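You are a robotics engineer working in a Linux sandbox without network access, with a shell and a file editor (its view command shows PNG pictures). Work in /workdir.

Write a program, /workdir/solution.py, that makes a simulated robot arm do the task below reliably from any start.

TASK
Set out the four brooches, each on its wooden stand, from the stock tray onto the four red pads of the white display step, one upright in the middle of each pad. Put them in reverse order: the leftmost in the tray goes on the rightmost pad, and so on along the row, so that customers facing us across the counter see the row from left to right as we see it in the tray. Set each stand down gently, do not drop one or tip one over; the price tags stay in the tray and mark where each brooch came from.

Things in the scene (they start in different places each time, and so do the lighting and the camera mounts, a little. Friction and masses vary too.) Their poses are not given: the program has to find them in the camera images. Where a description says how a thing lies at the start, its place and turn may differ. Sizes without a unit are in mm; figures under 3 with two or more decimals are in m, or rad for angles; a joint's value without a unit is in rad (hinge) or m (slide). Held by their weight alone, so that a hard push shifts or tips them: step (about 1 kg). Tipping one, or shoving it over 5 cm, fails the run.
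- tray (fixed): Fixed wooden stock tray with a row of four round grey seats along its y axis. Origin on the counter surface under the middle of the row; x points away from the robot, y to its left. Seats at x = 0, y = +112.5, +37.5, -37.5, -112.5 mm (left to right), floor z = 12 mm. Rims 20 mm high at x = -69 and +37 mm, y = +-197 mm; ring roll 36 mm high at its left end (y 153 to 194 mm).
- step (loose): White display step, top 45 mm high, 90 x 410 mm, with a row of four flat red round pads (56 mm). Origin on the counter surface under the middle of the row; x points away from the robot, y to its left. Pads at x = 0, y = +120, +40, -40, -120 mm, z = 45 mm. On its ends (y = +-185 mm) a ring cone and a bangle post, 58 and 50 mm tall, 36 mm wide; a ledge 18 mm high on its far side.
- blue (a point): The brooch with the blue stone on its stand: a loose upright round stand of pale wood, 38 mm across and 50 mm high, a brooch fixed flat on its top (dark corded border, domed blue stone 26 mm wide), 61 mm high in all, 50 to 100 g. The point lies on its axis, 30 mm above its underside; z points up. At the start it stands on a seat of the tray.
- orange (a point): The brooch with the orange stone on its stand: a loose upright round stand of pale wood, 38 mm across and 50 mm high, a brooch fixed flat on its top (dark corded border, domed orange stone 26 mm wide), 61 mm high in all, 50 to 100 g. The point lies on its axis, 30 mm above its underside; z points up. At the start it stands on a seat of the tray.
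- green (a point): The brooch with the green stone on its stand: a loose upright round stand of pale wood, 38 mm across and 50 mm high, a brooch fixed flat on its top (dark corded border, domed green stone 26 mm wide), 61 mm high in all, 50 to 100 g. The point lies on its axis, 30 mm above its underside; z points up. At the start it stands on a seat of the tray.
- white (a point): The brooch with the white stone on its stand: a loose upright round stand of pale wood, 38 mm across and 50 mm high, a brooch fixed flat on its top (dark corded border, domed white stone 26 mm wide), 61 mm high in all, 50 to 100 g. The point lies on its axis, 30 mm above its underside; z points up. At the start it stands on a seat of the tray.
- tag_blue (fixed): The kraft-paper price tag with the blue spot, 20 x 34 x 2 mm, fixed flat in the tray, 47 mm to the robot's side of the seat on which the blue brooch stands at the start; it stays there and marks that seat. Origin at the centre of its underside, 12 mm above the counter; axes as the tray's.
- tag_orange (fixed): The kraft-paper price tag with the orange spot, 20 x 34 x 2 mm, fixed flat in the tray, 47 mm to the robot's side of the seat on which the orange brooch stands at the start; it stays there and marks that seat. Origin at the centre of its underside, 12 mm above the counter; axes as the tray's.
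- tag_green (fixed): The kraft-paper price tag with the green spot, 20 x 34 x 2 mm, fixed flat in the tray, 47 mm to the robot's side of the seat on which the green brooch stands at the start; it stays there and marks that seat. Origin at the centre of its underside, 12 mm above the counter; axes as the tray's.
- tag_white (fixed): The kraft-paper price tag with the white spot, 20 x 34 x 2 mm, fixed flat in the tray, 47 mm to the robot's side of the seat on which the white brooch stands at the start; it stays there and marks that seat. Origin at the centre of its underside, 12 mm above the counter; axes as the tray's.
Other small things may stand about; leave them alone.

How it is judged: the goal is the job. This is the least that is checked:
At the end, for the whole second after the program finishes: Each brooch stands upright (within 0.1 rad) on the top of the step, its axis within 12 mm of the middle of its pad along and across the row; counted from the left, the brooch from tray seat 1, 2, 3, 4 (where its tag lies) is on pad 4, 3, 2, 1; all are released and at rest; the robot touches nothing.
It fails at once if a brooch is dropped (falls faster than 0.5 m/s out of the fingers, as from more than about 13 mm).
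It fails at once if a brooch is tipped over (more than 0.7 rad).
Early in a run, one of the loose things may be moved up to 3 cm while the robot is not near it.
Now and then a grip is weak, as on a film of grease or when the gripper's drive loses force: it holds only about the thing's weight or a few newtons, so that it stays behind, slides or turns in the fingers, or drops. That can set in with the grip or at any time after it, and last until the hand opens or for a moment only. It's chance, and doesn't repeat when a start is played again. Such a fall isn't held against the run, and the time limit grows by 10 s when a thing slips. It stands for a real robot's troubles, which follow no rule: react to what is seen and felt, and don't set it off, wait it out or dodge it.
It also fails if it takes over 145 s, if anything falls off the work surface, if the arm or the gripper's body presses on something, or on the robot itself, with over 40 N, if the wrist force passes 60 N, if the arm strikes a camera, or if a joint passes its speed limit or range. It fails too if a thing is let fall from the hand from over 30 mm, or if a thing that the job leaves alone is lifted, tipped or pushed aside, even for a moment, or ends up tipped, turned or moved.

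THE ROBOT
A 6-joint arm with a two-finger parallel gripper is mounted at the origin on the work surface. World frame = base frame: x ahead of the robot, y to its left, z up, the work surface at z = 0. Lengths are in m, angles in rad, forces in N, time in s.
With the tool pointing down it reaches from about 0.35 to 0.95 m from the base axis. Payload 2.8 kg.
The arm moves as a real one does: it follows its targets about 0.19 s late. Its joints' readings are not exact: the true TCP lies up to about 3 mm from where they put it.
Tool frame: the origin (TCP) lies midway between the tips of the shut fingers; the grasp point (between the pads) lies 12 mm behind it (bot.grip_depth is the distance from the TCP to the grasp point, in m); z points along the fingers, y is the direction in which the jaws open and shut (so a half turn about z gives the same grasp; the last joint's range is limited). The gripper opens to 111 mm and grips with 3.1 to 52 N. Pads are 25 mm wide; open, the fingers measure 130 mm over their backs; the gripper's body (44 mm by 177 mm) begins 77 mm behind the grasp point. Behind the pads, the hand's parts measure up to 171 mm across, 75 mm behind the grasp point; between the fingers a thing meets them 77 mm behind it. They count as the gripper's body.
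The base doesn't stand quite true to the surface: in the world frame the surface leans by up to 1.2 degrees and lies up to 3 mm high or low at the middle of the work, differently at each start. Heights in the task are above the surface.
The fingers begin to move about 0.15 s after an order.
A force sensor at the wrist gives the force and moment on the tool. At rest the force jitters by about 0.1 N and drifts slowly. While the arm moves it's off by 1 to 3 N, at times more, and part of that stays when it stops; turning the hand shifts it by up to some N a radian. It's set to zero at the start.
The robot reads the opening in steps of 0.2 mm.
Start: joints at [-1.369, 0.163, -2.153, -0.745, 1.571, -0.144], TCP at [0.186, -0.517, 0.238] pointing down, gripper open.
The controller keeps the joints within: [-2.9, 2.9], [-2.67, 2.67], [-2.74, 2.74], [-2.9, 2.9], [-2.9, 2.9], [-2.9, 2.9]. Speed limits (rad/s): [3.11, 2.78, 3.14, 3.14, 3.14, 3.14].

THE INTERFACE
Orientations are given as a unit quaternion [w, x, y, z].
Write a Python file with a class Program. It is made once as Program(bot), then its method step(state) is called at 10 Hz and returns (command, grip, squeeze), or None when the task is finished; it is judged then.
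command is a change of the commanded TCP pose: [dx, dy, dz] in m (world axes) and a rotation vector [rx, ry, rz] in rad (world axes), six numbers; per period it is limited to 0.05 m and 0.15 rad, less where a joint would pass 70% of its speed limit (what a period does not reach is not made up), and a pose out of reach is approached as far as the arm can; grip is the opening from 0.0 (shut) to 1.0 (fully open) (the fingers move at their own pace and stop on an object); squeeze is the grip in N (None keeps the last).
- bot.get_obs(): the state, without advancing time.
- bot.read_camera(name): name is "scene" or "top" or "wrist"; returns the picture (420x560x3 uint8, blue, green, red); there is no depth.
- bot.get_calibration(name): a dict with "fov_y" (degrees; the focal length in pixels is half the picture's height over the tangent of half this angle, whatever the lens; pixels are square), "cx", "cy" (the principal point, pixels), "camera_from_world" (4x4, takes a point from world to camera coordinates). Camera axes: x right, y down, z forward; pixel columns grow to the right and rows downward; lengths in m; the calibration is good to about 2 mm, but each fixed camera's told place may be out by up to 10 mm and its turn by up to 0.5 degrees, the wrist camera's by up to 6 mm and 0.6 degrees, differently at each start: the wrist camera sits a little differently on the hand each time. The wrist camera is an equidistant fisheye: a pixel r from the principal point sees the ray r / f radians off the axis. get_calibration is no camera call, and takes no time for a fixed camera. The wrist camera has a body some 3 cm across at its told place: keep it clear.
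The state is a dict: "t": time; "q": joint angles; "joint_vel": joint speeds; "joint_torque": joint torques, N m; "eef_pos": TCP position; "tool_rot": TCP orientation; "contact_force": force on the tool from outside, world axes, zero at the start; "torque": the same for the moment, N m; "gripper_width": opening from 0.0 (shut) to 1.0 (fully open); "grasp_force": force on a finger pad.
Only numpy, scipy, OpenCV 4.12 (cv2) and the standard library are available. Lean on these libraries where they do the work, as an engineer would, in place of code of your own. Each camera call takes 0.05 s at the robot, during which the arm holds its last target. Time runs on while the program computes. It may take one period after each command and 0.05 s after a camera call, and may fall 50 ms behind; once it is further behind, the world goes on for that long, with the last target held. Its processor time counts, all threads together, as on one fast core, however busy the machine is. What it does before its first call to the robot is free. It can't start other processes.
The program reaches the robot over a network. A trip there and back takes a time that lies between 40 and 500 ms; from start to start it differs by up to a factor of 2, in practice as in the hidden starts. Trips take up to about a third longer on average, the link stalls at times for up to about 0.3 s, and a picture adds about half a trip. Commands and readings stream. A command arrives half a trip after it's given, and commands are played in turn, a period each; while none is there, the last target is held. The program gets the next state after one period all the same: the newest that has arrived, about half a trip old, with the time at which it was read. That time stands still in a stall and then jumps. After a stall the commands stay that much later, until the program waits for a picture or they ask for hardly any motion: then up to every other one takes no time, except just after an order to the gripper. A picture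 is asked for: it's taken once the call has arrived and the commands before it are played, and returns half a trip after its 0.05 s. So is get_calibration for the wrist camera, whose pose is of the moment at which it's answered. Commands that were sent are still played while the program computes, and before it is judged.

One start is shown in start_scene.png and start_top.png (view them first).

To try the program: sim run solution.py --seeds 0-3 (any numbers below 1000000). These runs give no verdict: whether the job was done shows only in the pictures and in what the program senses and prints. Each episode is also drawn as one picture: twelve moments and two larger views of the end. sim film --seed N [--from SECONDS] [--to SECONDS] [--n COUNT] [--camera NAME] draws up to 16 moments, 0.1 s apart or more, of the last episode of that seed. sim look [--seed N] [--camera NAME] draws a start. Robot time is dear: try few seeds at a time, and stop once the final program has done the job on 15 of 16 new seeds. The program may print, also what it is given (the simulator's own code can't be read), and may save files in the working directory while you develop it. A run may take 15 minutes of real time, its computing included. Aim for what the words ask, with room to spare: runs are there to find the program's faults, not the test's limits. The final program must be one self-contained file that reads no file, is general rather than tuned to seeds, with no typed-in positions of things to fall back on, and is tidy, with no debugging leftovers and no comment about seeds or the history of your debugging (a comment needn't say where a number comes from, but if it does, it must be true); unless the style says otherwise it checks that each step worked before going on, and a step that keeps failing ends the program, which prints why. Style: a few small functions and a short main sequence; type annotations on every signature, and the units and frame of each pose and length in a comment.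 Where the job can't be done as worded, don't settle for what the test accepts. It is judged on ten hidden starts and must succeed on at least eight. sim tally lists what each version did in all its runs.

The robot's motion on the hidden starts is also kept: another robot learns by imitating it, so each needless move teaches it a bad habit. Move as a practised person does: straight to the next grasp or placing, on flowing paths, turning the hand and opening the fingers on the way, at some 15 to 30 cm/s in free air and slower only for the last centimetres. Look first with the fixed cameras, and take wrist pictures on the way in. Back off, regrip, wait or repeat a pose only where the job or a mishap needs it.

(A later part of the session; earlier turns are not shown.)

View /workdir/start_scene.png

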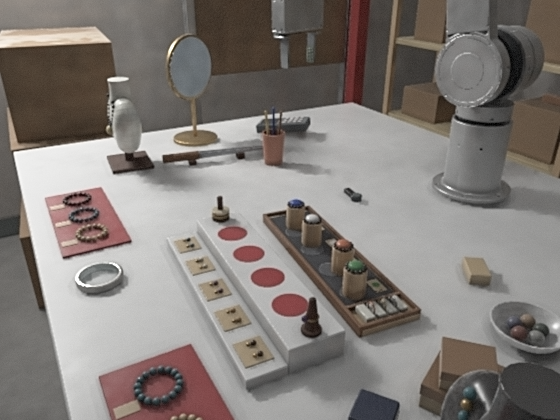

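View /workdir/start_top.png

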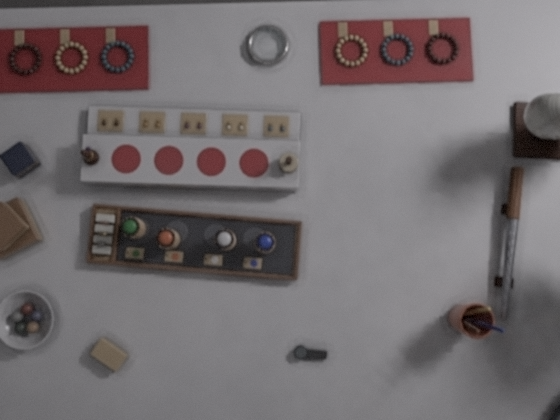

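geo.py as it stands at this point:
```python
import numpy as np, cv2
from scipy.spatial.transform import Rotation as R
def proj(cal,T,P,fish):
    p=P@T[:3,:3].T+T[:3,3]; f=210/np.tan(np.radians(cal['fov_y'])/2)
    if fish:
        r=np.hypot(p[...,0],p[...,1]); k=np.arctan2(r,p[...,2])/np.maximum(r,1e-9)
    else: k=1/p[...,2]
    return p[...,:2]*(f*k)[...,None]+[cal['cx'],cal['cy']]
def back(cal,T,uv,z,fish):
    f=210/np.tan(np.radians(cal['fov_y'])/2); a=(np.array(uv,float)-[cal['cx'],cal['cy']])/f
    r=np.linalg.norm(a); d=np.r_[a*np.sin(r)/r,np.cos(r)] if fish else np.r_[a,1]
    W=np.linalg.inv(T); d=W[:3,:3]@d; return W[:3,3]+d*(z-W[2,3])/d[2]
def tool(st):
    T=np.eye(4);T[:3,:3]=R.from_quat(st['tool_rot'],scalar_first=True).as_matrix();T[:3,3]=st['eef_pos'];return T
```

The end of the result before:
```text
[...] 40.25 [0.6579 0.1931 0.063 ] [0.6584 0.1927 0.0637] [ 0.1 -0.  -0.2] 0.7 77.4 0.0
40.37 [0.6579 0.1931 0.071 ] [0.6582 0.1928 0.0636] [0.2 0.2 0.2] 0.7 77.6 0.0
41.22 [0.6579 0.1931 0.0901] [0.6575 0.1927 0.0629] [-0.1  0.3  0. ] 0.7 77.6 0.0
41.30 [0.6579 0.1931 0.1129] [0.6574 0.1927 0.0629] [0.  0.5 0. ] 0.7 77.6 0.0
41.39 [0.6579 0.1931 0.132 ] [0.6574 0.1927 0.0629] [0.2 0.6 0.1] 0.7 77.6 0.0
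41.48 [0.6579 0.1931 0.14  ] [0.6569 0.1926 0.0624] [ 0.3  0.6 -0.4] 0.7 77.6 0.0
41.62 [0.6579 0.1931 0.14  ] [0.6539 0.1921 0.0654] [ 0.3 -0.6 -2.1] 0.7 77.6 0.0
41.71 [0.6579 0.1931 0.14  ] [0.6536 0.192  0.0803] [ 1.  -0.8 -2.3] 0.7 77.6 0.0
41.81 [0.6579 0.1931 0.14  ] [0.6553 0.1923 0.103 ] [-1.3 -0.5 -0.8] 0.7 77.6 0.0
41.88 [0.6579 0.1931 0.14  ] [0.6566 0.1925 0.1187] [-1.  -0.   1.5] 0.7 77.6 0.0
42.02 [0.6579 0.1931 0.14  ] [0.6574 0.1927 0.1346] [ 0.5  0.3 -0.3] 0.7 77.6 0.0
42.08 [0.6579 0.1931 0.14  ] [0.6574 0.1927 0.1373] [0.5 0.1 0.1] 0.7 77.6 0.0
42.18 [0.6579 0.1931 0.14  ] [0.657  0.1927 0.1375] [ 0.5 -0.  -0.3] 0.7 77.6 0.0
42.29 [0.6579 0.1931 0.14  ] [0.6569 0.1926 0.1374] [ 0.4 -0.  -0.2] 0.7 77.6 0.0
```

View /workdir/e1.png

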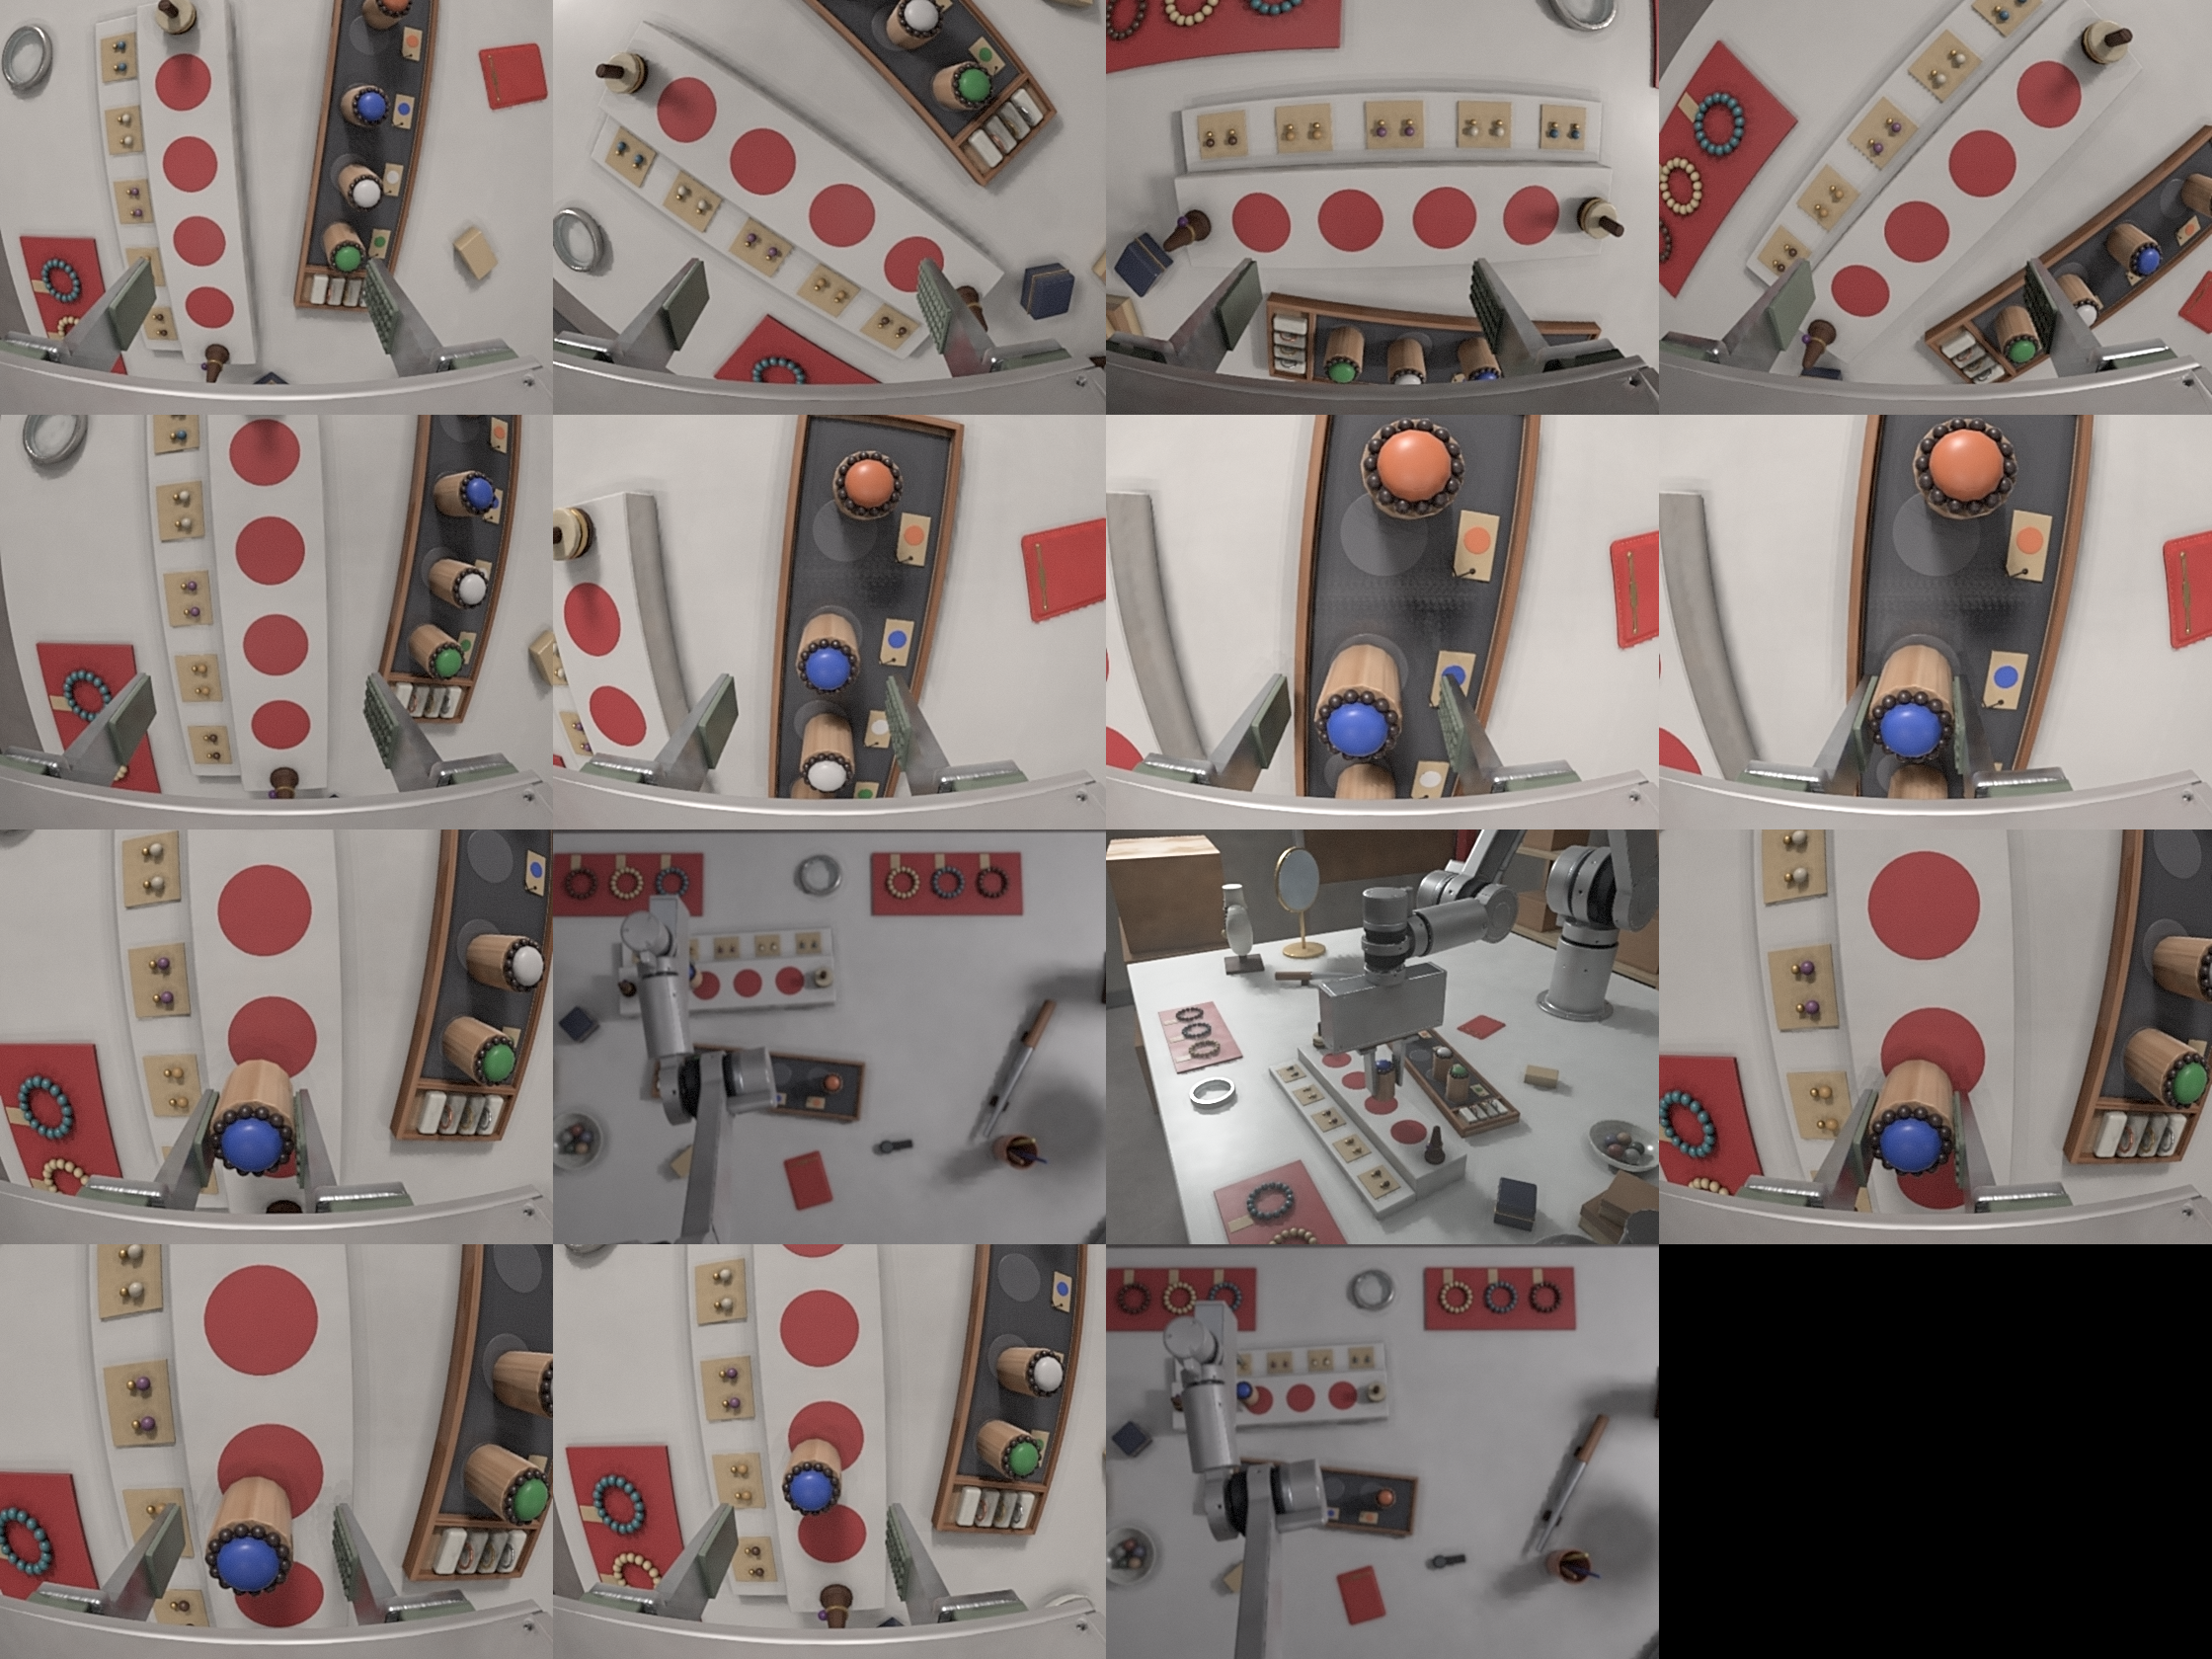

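```bash
cd /workdir; cat > he.py <<'E'
import pickle,glob,cv2,numpy as np
from geo import *
from scipy.optimize import least_squares
np.set_printoptions(precision=2,suppress=True,linewidth=160)
def masks(im):
    h,s,v=cv2.split(cv2.cvtColor(cv2.GaussianBlur(im,(0,0),.8),cv2.COLOR_BGR2HSV))
    return {'pad':((h>170)|(h<4))&(s>85)&(v>50),'blue':(h>100)&(h<130)&(s>70)&(v>80),'green':(h>45)&(h<85)&(s>60)&(v>65),
     'orange':(h<12)&(h>2)&(s>80)&(v>120),'white':(s<35)&(v>115)}
def backs(cal,T,uv,z):
    f=210/np.tan(np.radians(cal['fov_y'])/2); a=(uv-[cal['cx'],cal['cy']])/f
    r=np.linalg.norm(a,axis=1,keepdims=True); d=np.c_[a*np.sin(r)/r,np.cos(r)]
    W=np.linalg.inv(T); d=d@W[:3,:3].T; return W[:3,3]+d*(z-W[2,3])/d[:,2:]
def discs(m,cal,T,z,r):
    out=[]
    for c in cv2.findContours(m.astype(np.uint8),cv2.RETR_LIST,cv2.CHAIN_APPROX_NONE)[0]:
        if len(c)<40: continue
        P=backs(cal,T,c[:,0].astype(float),z)[:,:2]
        s=np.linalg.lstsq(np.c_[2*P,np.ones(len(P))],(P**2).sum(1),rcond=None)[0]; rr=np.sqrt(s[2]+s[:2]@s[:2]); e=np.std(np.linalg.norm(P-s[:2],axis=1))
        if abs(rr/r-1)<.15 and e<.0007: out.append((np.r_[s[:2],z],rr,e))
    return out
res=[]
for f in sorted(glob.glob('data/e_*')):
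    pics,log=pickle.load(open(f,'rb')); obs=[]
    M0=np.linalg.inv(pics[0][3]['camera_from_world']@tool(pics[0][4]))
    ref=None
    for n,c,im,cal,st in pics[3:]:
        if c!='wrist': continue
        T=cal['camera_from_world']; ms=masks(im)
        for k,m in ms.items():
            D=discs(m,cal,T,*((.045,.028) if k=='pad' else (.067,.013)))
            if k=='pad' and ref is None: ref=np.array(sorted([d[0] for d in D],key=lambda p:p[1])); print(len(ref))
            for p,rr,e in D:
                if k=='pad': j=int(np.argmin(np.linalg.norm(ref-p,axis=1)))
                else:
                    j=4+list(ms).index(k)-1
                    if k=='blue' and n not in('over','yaw','hover','low'): continue
                obs.append((j,np.linalg.inv(T)@np.linalg.inv(M0),proj(cal,T,p,True),p,n,rr))
    def mount(x):
        D=np.eye(4);D[:3,:3]=R.from_rotvec(x[3:6]).as_matrix()@M0[:3,:3];D[:3,3]=M0[:3,3]+x[:3];return D
    def F(x):
        P=x[6:].reshape(-1,3);M=mount(x)
        return np.r_[np.concatenate([proj(cal,np.linalg.inv(W@M),P[j],True)-uv for j,W,uv,*_ in obs]),x[2]/.003*.3]
    x0=np.r_[np.zeros(6),np.concatenate([next(o[3] for o in obs if o[0]==j) for j in range(8)])]
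    s=least_squares(F,x0,x_scale=.001,loss='soft_l1'); x=s.x; P=x[6:].reshape(-1,3)
    print('mount mm',x[:3]*1e3,'deg',np.degrees(x[3:6]),'rms px',s.fun.std()); print(P*1e3, np.linalg.norm(np.diff(P[:4],axis=0),axis=1)*1e3)
    for n in dict.fromkeys(id(o[1]) for o in obs): pass
    for o,r in zip(obs,s.fun[:-1].reshape(-1,2)):
        cz=(o[1]@M0)[2,3]; cz2=(o[1]@mount(x))[2,3]
        if len(res)==1: print(o[4],o[0],r,'r=%.2f'%(1e3*o[5]*(cz2-P[o[0],2])/(cz-o[3][2])))
    res.append((mount(x),pics[0][2],pics[0][3],M0))
pickle.dump(res,open('data/he.pkl','wb'))
cv2.imwrite('a.png',np.vstack([cv2.resize(r[1][240:400,0:560],None,fx=3.6,fy=3.6,interpolation=cv2.INTER_CUBIC) for r in res]))
E
python3 he.py
```

View /workdir/a.png

```text
4
mount mm [ 0.21 -0.83  5.55] deg [-0.32 -0.15  0.04] rms px 0.17697212580361762
[[ 649.35 -102.     40.98]
 [ 656.21  -22.25   41.87]
 [ 663.42   57.9    41.61]
 [ 670.16  137.09   43.2 ]
 [ 496.52   88.29   62.42]
 [ 496.4    12.62   61.7 ]
 [ 495.26  -63.77   53.66]
 [ 497.59 -153.16   61.1 ]] [80.05 80.47 79.49]
4
mount mm [32.11  6.7  -1.79] deg [1.94 3.41 2.08] rms px 5.6400177996932594
[[ 655.01   14.23 -151.88]
 [ 652.13   89.98 -154.9 ]
 [ 650.85  169.98 -150.38]
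 [ 645.75  248.51 -167.58]
 [ 487.24   45.19 -126.35]
 [ 505.53  183.04 -111.65]
 [ 446.98  -90.01 -263.66]
 [ 487.54  120.91 -119.64]] [75.86 80.14 80.55]
over 3 [-4.36 12.09] r=44.37
over 2 [-7.36  8.17] r=42.99
over 1 [-4.17 -0.6 ] r=43.29
over 0 [-5.44 -1.67] r=43.22
over 4 [0.07 6.11] r=19.50
over 5 [ 5.14 15.18] r=20.15
over 7 [6.47 7.89] r=19.83
yaw 2 [-0.6  -2.02] r=46.21
yaw 1 [-0.27 -5.01] r=46.61
yaw 0 [-0.68 -3.44] r=46.41
yaw 5 [-1.08 -0.17] r=20.68
yaw 7 [-0.38  0.23] r=20.33
yaw 3 [-0.21 -2.15] r=48.17
yaw 2 [-1.21 -0.43] r=46.47
yaw 1 [ 1.03 -0.62] r=46.38
yaw 0 [ 4.   -0.21] r=45.74
yaw 3 [1.28 0.34] r=48.25
yaw 2 [0.25 0.28] r=46.57
yaw 1 [ 1.2  -1.54] r=46.66
yaw 0 [-2.33  0.04] r=46.26
yaw 3 [ 4.17 -1.1 ] r=47.93
yaw 2 [ 0.61 -0.91] r=46.37
yaw 1 [ 1.8  -3.04] r=46.62
yaw 0 [0.34 2.32] r=46.36
yaw 4 [ 1.03 -0.21] r=20.93
yaw 5 [11.19  6.6 ] r=21.29
yaw 7 [9.21 0.87] r=21.01
hover 1 [-3.72 -0.38] r=54.34
hover 0 [4.8  2.26] r=54.16
hover 4 [-4.15  0.62] r=26.60
hover 6 [  0.25 -14.88] r=32.85
hover 7 [-0.45 -0.61] r=26.70
low 4 [  0.31 -27.67] r=34.06
low 6 [-0.62  0.25] r=45.80
grasp 6 [0.33 0.83] r=45.62
above 1 [-0.36  6.78] r=53.64
above 5 [-11.41  -3.75] r=24.36
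down 1 [ 2.23 12.85] r=59.11
open 1 [ 0.5  13.81] r=59.61
up 1 [-0.41  0.98] r=49.13
up 5 [-0.4  0. ] r=22.39
up 7 [-2.57 -1.23] r=22.06
4
mount mm [46.89  9.63 -1.61] deg [2.48 1.09 1.1 ] rms px 6.87845969933458
[[ 661.8   -15.26 -136.51]
 [ 656.48   57.94 -135.25]
 [ 651.46  135.45 -133.25]
 [ 646.26  211.33 -142.75]
 [ 542.41  336.93 -283.98]
 [ 522.12  117.12 -120.28]
 [ 524.03  182.25 -108.21]
 [ 554.48  -43.65  300.37]] [73.41 77.7  76.65]
```

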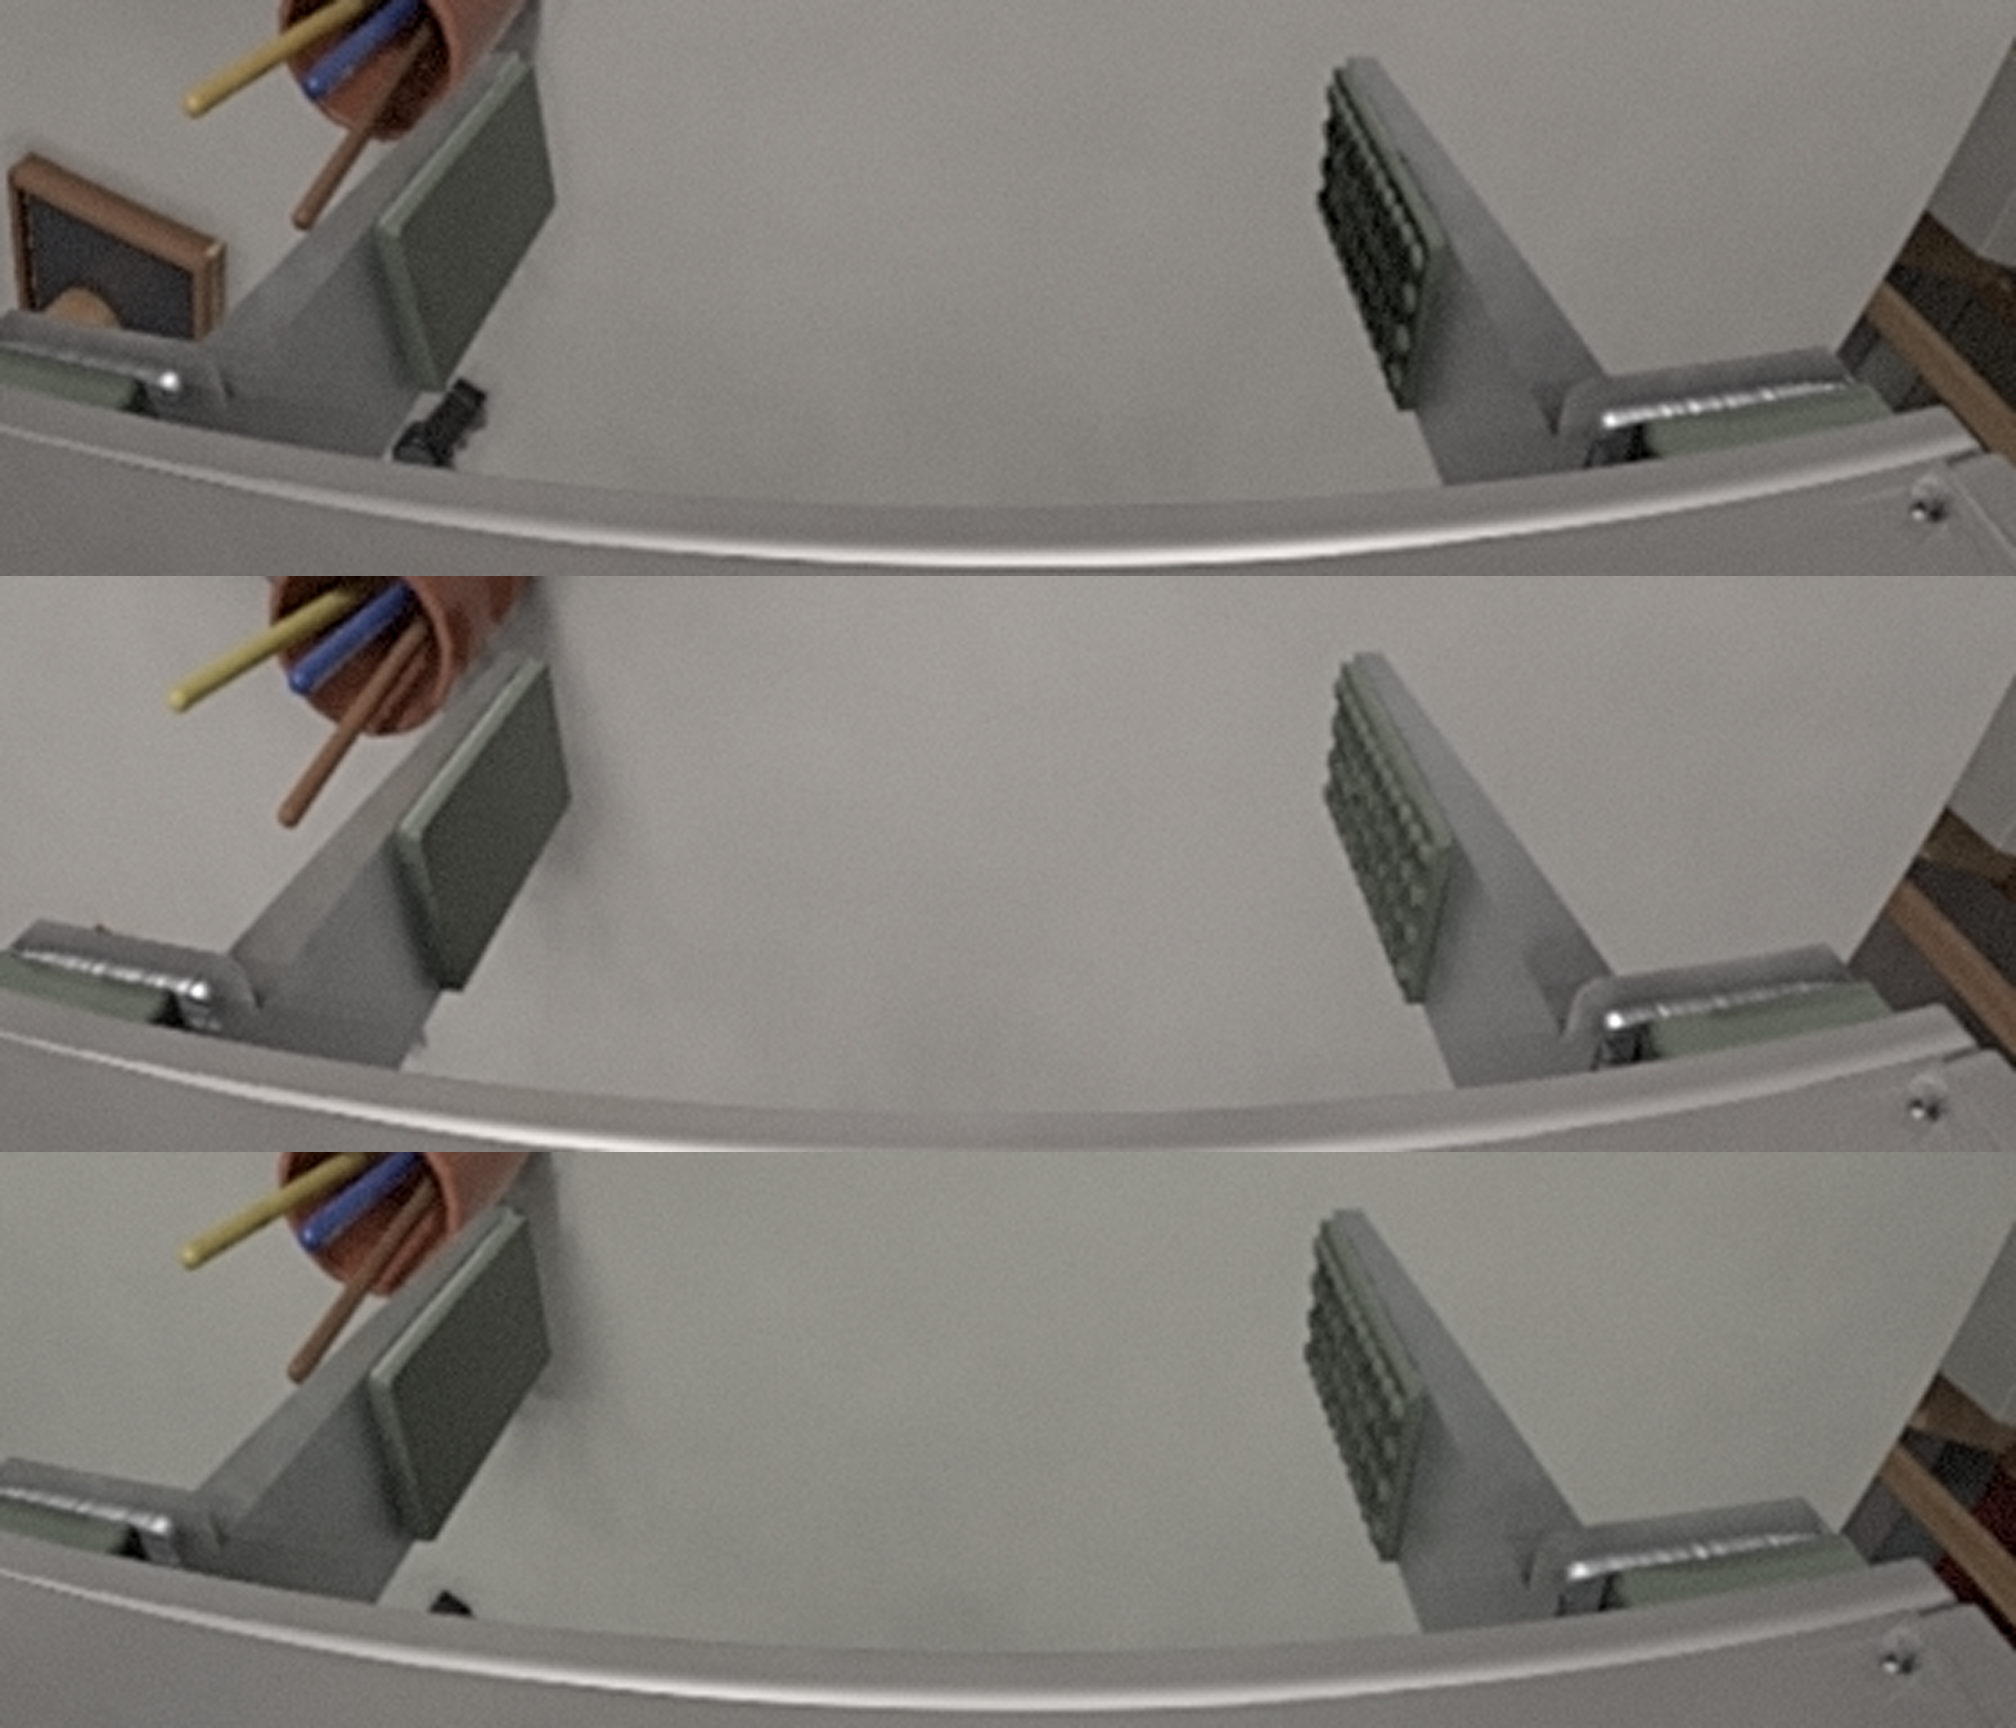

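```bash
cd /workdir; sed -i 's/^    def mount(x):/    if len(res)==1:\n        for o in sorted(obs,key=lambda o:o[0]): print(o[0],o[4],o[3]*1e3,round(o[5]*1e3,2))\n    def mount(x):/' he.py; python3 he.py | head -62
```

```text
4
mount mm [ 0.21 -0.83  5.55] deg [-0.32 -0.15  0.04] rms px 0.17697212580361762
[[ 649.35 -102.     40.98]
 [ 656.21  -22.25   41.87]
 [ 663.42   57.9    41.61]
 [ 670.16  137.09   43.2 ]
 [ 496.52   88.29   62.42]
 [ 496.4    12.62   61.7 ]
 [ 495.26  -63.77   53.66]
 [ 497.59 -153.16   61.1 ]] [80.05 80.47 79.49]
4
0 over [661.47  12.92  45.  ] 27.25
0 yaw [663.56  10.38  45.  ] 27.52
0 yaw [654.6   8.5  45. ] 27.08
0 yaw [656.63  11.13  45.  ] 27.43
0 yaw [660.16  12.39  45.  ] 27.49
0 hover [663.83  15.67  45.  ] 28.09
1 over [657.29  94.28  45.  ] 27.15
1 yaw [659.33  92.03  45.  ] 27.46
1 yaw [650.01  89.26  45.  ] 27.3
1 yaw [652.12  92.65  45.  ] 27.5
1 yaw [655.9   94.01  45.  ] 27.48
1 hover [660.03  98.54  45.  ] 27.98
1 above [654.59  93.16  45.  ] 27.91
1 down [654.36  93.14  45.  ] 28.24
1 open [654.26  93.13  45.  ] 28.22
1 up [655.2   93.11  45.  ] 27.62
2 over [653.27 176.13  45.  ] 27.18
2 yaw [655.1  173.69  45.  ] 27.48
2 yaw [645.46 170.63  45.  ] 27.6
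2 yaw [647.65 174.66  45.  ] 27.7
2 yaw [651.61 175.94  45.  ] 27.59
3 over [649.08 257.97  45.  ] 27.18
3 yaw [640.72 252.68  45.  ] 27.63
3 yaw [643.13 257.35  45.  ] 27.72
3 yaw [647.33 258.07  45.  ] 27.54
4 over [485.18  36.35  67.  ] 12.07
4 yaw [483.44  35.91  67.  ] 12.1
4 hover [484.96  40.02  67.  ] 13.19
4 low [484.62  41.49  67.  ] 13.55
5 over [500.59 184.89  67.  ] 12.84
5 yaw [502.06 182.75  67.  ] 12.35
5 yaw [498.52 184.71  67.  ] 12.72
5 above [496.42 184.4   67.  ] 12.7
5 up [497.54 183.95  67.  ] 12.71
6 hover [462.41 -67.02  67.  ] 12.03
6 low [461.56 -66.08  67.  ] 12.8
6 grasp [461.89 -66.29  67.  ] 12.75
7 over [486.5  117.97  67.  ] 12.44
7 yaw [487.99 115.83  67.  ] 11.92
7 yaw [484.51 117.54  67.  ] 12.33
7 hover [486.43 123.29  67.  ] 13.48
7 up [483.31 116.61  67.  ] 12.29
mount mm [32.11  6.7  -1.79] deg [1.94 3.41 2.08] rms px 5.6400177996932594
[[ 655.01   14.23 -151.88]
 [ 652.13   89.98 -154.9 ]
 [ 650.85  169.98 -150.38]
 [ 645.75  248.51 -167.58]
 [ 487.24   45.19 -126.35]
 [ 505.53  183.04 -111.65]
 [ 446.98  -90.01 -263.66]
 [ 487.54  120.91 -119.64]] [75.86 80.14 80.55]
```

```bash
cd /workdir; sed -i '/^    if len(res)==1:$/,+1d; s/x_scale=.001,loss=.soft_l1./method="lm"/' he.py; python3 he.py
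```

```text
4
mount mm [ 0.2  -0.83  5.51] deg [-0.32 -0.15  0.04] rms px 0.1769224276361726
[[     649.35     -102.         41.03]
 [     656.21      -22.25       41.91]
 [     663.42       57.9        41.65]
 [     670.16      137.09       43.23]
 [     496.52       88.29       62.46]
 [     496.4        12.62       61.74]
 [ -256745.31   138839.6  -1590954.4 ]
 [     497.59     -153.16       61.14]] [80.05 80.47 79.5 ]
4
mount mm [34.11 -5.82 -8.21] deg [0.5  3.21 1.8 ] rms px 4.886707922202034
[[ 654.86   14.13 -145.08]
 [ 652.97   87.44 -149.46]
 [ 649.29  170.49 -151.85]
 [ 643.45  249.91 -173.21]
 [ 490.43   43.37  -95.48]
 [ 505.11  181.67 -108.12]
 [ 461.46  -83.88  -44.9 ]
 [ 489.56  119.5  -112.78]] [73.46 83.17 82.45]
over 3 [-3.38  8.5 ] r=45.34
over 2 [-6.68  6.21] r=43.62
over 1 [-7.07 -3.64] r=43.37
over 0 [-7.01 -2.15] r=43.19
over 4 [0.04 6.51] r=18.57
over 5 [ 4.01 12.08] r=20.26
over 7 [2.94 6.26] r=19.81
yaw 2 [ 0.43 -5.45] r=46.96
yaw 1 [-3.69 -6.14] r=46.70
yaw 0 [-1.55 -3.84] r=46.38
yaw 5 [-2.42 -1.07] r=20.81
yaw 7 [-2.16  2.01] r=20.31
yaw 3 [-0.48 -2.86] r=49.32
yaw 2 [-1.73 -0.92] r=47.22
yaw 1 [ 3.34 -2.03] r=46.48
yaw 0 [ 2.83 -0.22] r=45.70
yaw 3 [ 2.28 -1.61] r=49.41
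yaw 2 [ 0.97 -0.57] r=47.33
yaw 1 [ 2.21 -4.6 ] r=46.75
yaw 0 [-2.43  0.57] r=46.22
yaw 3 [ 5.25 -5.22] r=49.08
yaw 2 [ 2.03 -2.91] r=47.12
yaw 1 [ 0.52 -6.2 ] r=46.72
yaw 0 [0.88 2.24] r=46.32
yaw 4 [ 7.23 -0.75] r=19.83
yaw 5 [9.95 3.24] r=21.43
yaw 7 [ 6.05 -0.65] r=20.99
hover 1 [-4.83 -2.53] r=54.47
hover 0 [4.87 3.05] r=54.11
hover 4 [-5.73 10.55] r=24.92
hover 6 [  2.27 -10.8 ] r=19.55
hover 7 [-0.38 -1.85] r=26.67
low 4 [  0.06 -13.01] r=31.49
low 6 [-1.36  4.01] r=24.72
grasp 6 [-0.41  4.6 ] r=24.62
above 1 [1.04 3.45] r=53.76
above 5 [-10.56  -6.97] r=24.54
down 1 [5.09 9.42] r=59.27
open 1 [ 3.58 10.34] r=59.76
up 1 [-0.52 -2.21] r=49.23
up 5 [-0.66 -2.88] r=22.55
up 7 [-4.78 -2.34] r=22.04
4
mount mm [48.97  5.72 -5.55] deg [2.02 0.9  1.08] rms px 6.058132882256753
[[      660.56       -15.88      -138.02]
 [      656.58        54.47      -137.65]
 [      650.69       135.26      -132.09]
 [      646.27       213.65      -140.75]
 [      540.35       348.38      -279.5 ]
 [      523.75       110.65       -94.01]
 [      526.51       180.14       -96.49]
 [ -2613211.84   3079029.52 -23115777.69]] [70.46 81.19 78.99]
```

```bash
cd /workdir; sed -i 's/^    def mount(x):/    cal=pics[0][3]\n    def mount(x):/' he.py; python3 he.py
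```

```text
4
mount mm [ 0.2  -0.83  5.51] deg [-0.32 -0.15  0.04] rms px 0.1769224276361726
[[     649.35     -102.         41.03]
 [     656.21      -22.25       41.91]
 [     663.42       57.9        41.65]
 [     670.16      137.09       43.23]
 [     496.52       88.29       62.46]
 [     496.4        12.62       61.74]
 [ -256745.31   138839.6  -1590954.4 ]
 [     497.59     -153.16       61.14]] [80.05 80.47 79.5 ]
4
mount mm [ 4.03 -3.22 -0.59] deg [-0.69 -0.13  0.12] rms px 0.2502774967654299
[[659.17   9.9   50.05]
 [655.09  89.99  50.79]
 [651.24 170.29  51.49]
 [647.35 250.02  52.67]
 [485.94  33.44  73.96]
 [501.55 179.05  74.87]
 [462.39 -71.65  56.82]
 [487.63 113.44  74.87]] [80.2  80.39 79.84]
over 3 [-0.37  0.29] r=26.62
over 2 [-0.14  0.28] r=26.71
over 1 [-0.12  0.21] r=26.73
over 0 [-0.13  0.04] r=26.89
over 4 [0.09 0.27] r=11.83
over 5 [0.08 0.2 ] r=12.54
over 7 [0.04 0.21] r=12.15
yaw 2 [-0.18  0.08] r=26.92
yaw 1 [-0.35 -0.16] r=26.97
yaw 0 [-0.51 -0.08] r=27.09
yaw 5 [-0.12  0.08] r=12.01
yaw 7 [-0.15 -0.35] r=11.60
yaw 3 [-0.39 -0.08] r=26.95
yaw 2 [-0.19 -0.27] r=27.04
yaw 1 [ 0.21 -0.38] r=26.80
yaw 0 [ 0.01 -0.64] r=26.67
yaw 3 [ 0.44 -0.12] r=27.05
yaw 2 [0.27 0.03] r=27.14
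yaw 1 [0.34 0.15] r=27.01
yaw 0 [-0.09  0.47] r=27.01
yaw 3 [ 0.16 -0.26] r=26.87
yaw 2 [ 0.34 -0.15] r=27.02
yaw 1 [ 0.61 -0.19] r=26.99
yaw 0 [0.57 0.01] r=27.07
yaw 4 [0.24 0.16] r=11.82
yaw 5 [ 0.22 -0.25] r=12.37
yaw 7 [ 0.21 -0.  ] r=12.00
hover 1 [0.12 0.07] r=27.30
hover 0 [-0.03  0.  ] r=27.51
hover 4 [ 0.06 -0.3 ] r=12.76
hover 6 [-0.47  0.2 ] r=12.70
hover 7 [-0.14 -0.1 ] r=12.97
low 4 [-0.2   0.01] r=12.88
low 6 [-0.31 -0.36] r=13.87
grasp 6 [0.64 0.22] r=13.81
above 1 [-0.23  0.07] r=27.24
above 5 [-0.03  0.05] r=12.23
down 1 [0.02 0.13] r=27.45
open 1 [-0.15  0.15] r=27.42
up 1 [0.02 0.08] r=27.06
up 5 [-0.1   0.05] r=12.32
up 7 [-0.26  0.27] r=11.91
4
mount mm [ 0.42  2.61 -0.18] deg [0.08 0.11 0.13] rms px 0.3827181395286135
[[      662.73       -22.67        48.89]
 [      656.43        57.14        49.8 ]
 [      650.52       137.05        51.  ]
 [      644.62       216.94        52.18]
 [      528.61       267.71        74.88]
 [      519.21       113.87        72.26]
 [      522.47       191.09        73.57]
 [ -3241284.14    611583.21 -15829149.73]] [80.07 80.13 80.13]
```

```bash
cd /workdir; cat > fg.py <<'E'
import pickle,numpy as np,cv2
from geo import *
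np.set_printoptions(precision=1,suppress=True,linewidth=160)
res=pickle.load(open('data/he.pkl','rb'))
cl=[[(527,62),(555,200),(440,388),(1333,68),(1318,200),(1398,408),(1375,60),(1605,375)],
    [(542,664),(571,797),(460,988),(1342,664),(1325,796),(1408,1000),(1382,655),(1612,972)],
    [(524,1218),(551,1355),(432,1540),(1320,1222),(1305,1355),(1383,1558),(1362,1212),(1585,1525)]]
for i,(M,im,cal,M0) in enumerate(res):
    uv=(np.array(cl[i])-[0,576*i]+.5)/3.6-.5+[0,240]
    f=210/np.tan(np.radians(cal['fov_y'])/2); a=(uv-[cal['cx'],cal['cy']])/f
    r=np.linalg.norm(a,axis=1,keepdims=True); d=np.c_[a*np.sin(r)/r,np.cos(r)]@M[:3,:3].T
    y=np.array([-55.5]*3+[55.5]*3+[62,65])[:,None]/1e3
    print(((M[:3,3]+d*(y-M[1,3])/d[:,1:2])*1e3).ravel())
    x=np.array([12.5,-12.5,-12.5,12.5,-12.5,-12.5,12.5,12.5])[:,None]/1e3
    print('   ',((M[:3,3]+d*(x-M[0,3])/d[:,0:1])*1e3).ravel())
E
python3 fg.py
```

```text
[ 13.5 -55.5  -2.1  -9.6 -55.5  -0.3  -9.5 -55.5 -46.1  12.2  55.5  -0.3  -9.1  55.5   0.5  -9.7  55.5 -46.3  12.3  62.    1.7  14.2  65.  -72.9]
    [ 12.5 -56.5   0.2 -12.5 -57.6   4.6 -12.5 -57.7 -42.5  12.5  55.3  -0.9 -12.5  57.    6.3 -12.5  56.8 -43.   12.5  61.9   1.4  12.5  66.3 -70.8]
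[ 13.4 -55.5  -7.3  -9.8 -55.5  -4.8  -9.  -55.5 -51.7  13.1  55.5  -6.9  -9.   55.5  -5.3  -8.9  55.5 -52.1  13.   62.   -4.2  14.6  65.  -78.3]
    [ 12.5 -56.3  -5.5 -12.5 -57.3  -0.4 -12.5 -57.9 -47.6  12.5  55.8  -5.6 -12.5  57.1   0.4 -12.5  57.1 -48.   12.5  62.3  -3.1  12.5  66.5 -75.9]
[ 12.2 -55.5  -4.2 -11.1 -55.5  -2.8 -10.7 -55.5 -49.6  13.6  55.5  -7.1  -7.9  55.5  -5.7  -7.   55.5 -53.2  13.8  62.   -4.4  16.1  65.  -79. ]
    [ 12.5 -55.2  -4.8 -12.5 -56.6  -0.3 -12.5 -56.9 -47.4  12.5  56.1  -4.7 -12.5  57.4   2.1 -12.5  57.8 -46.6  12.5  62.8  -1.6  12.5  67.6 -74.5]
```

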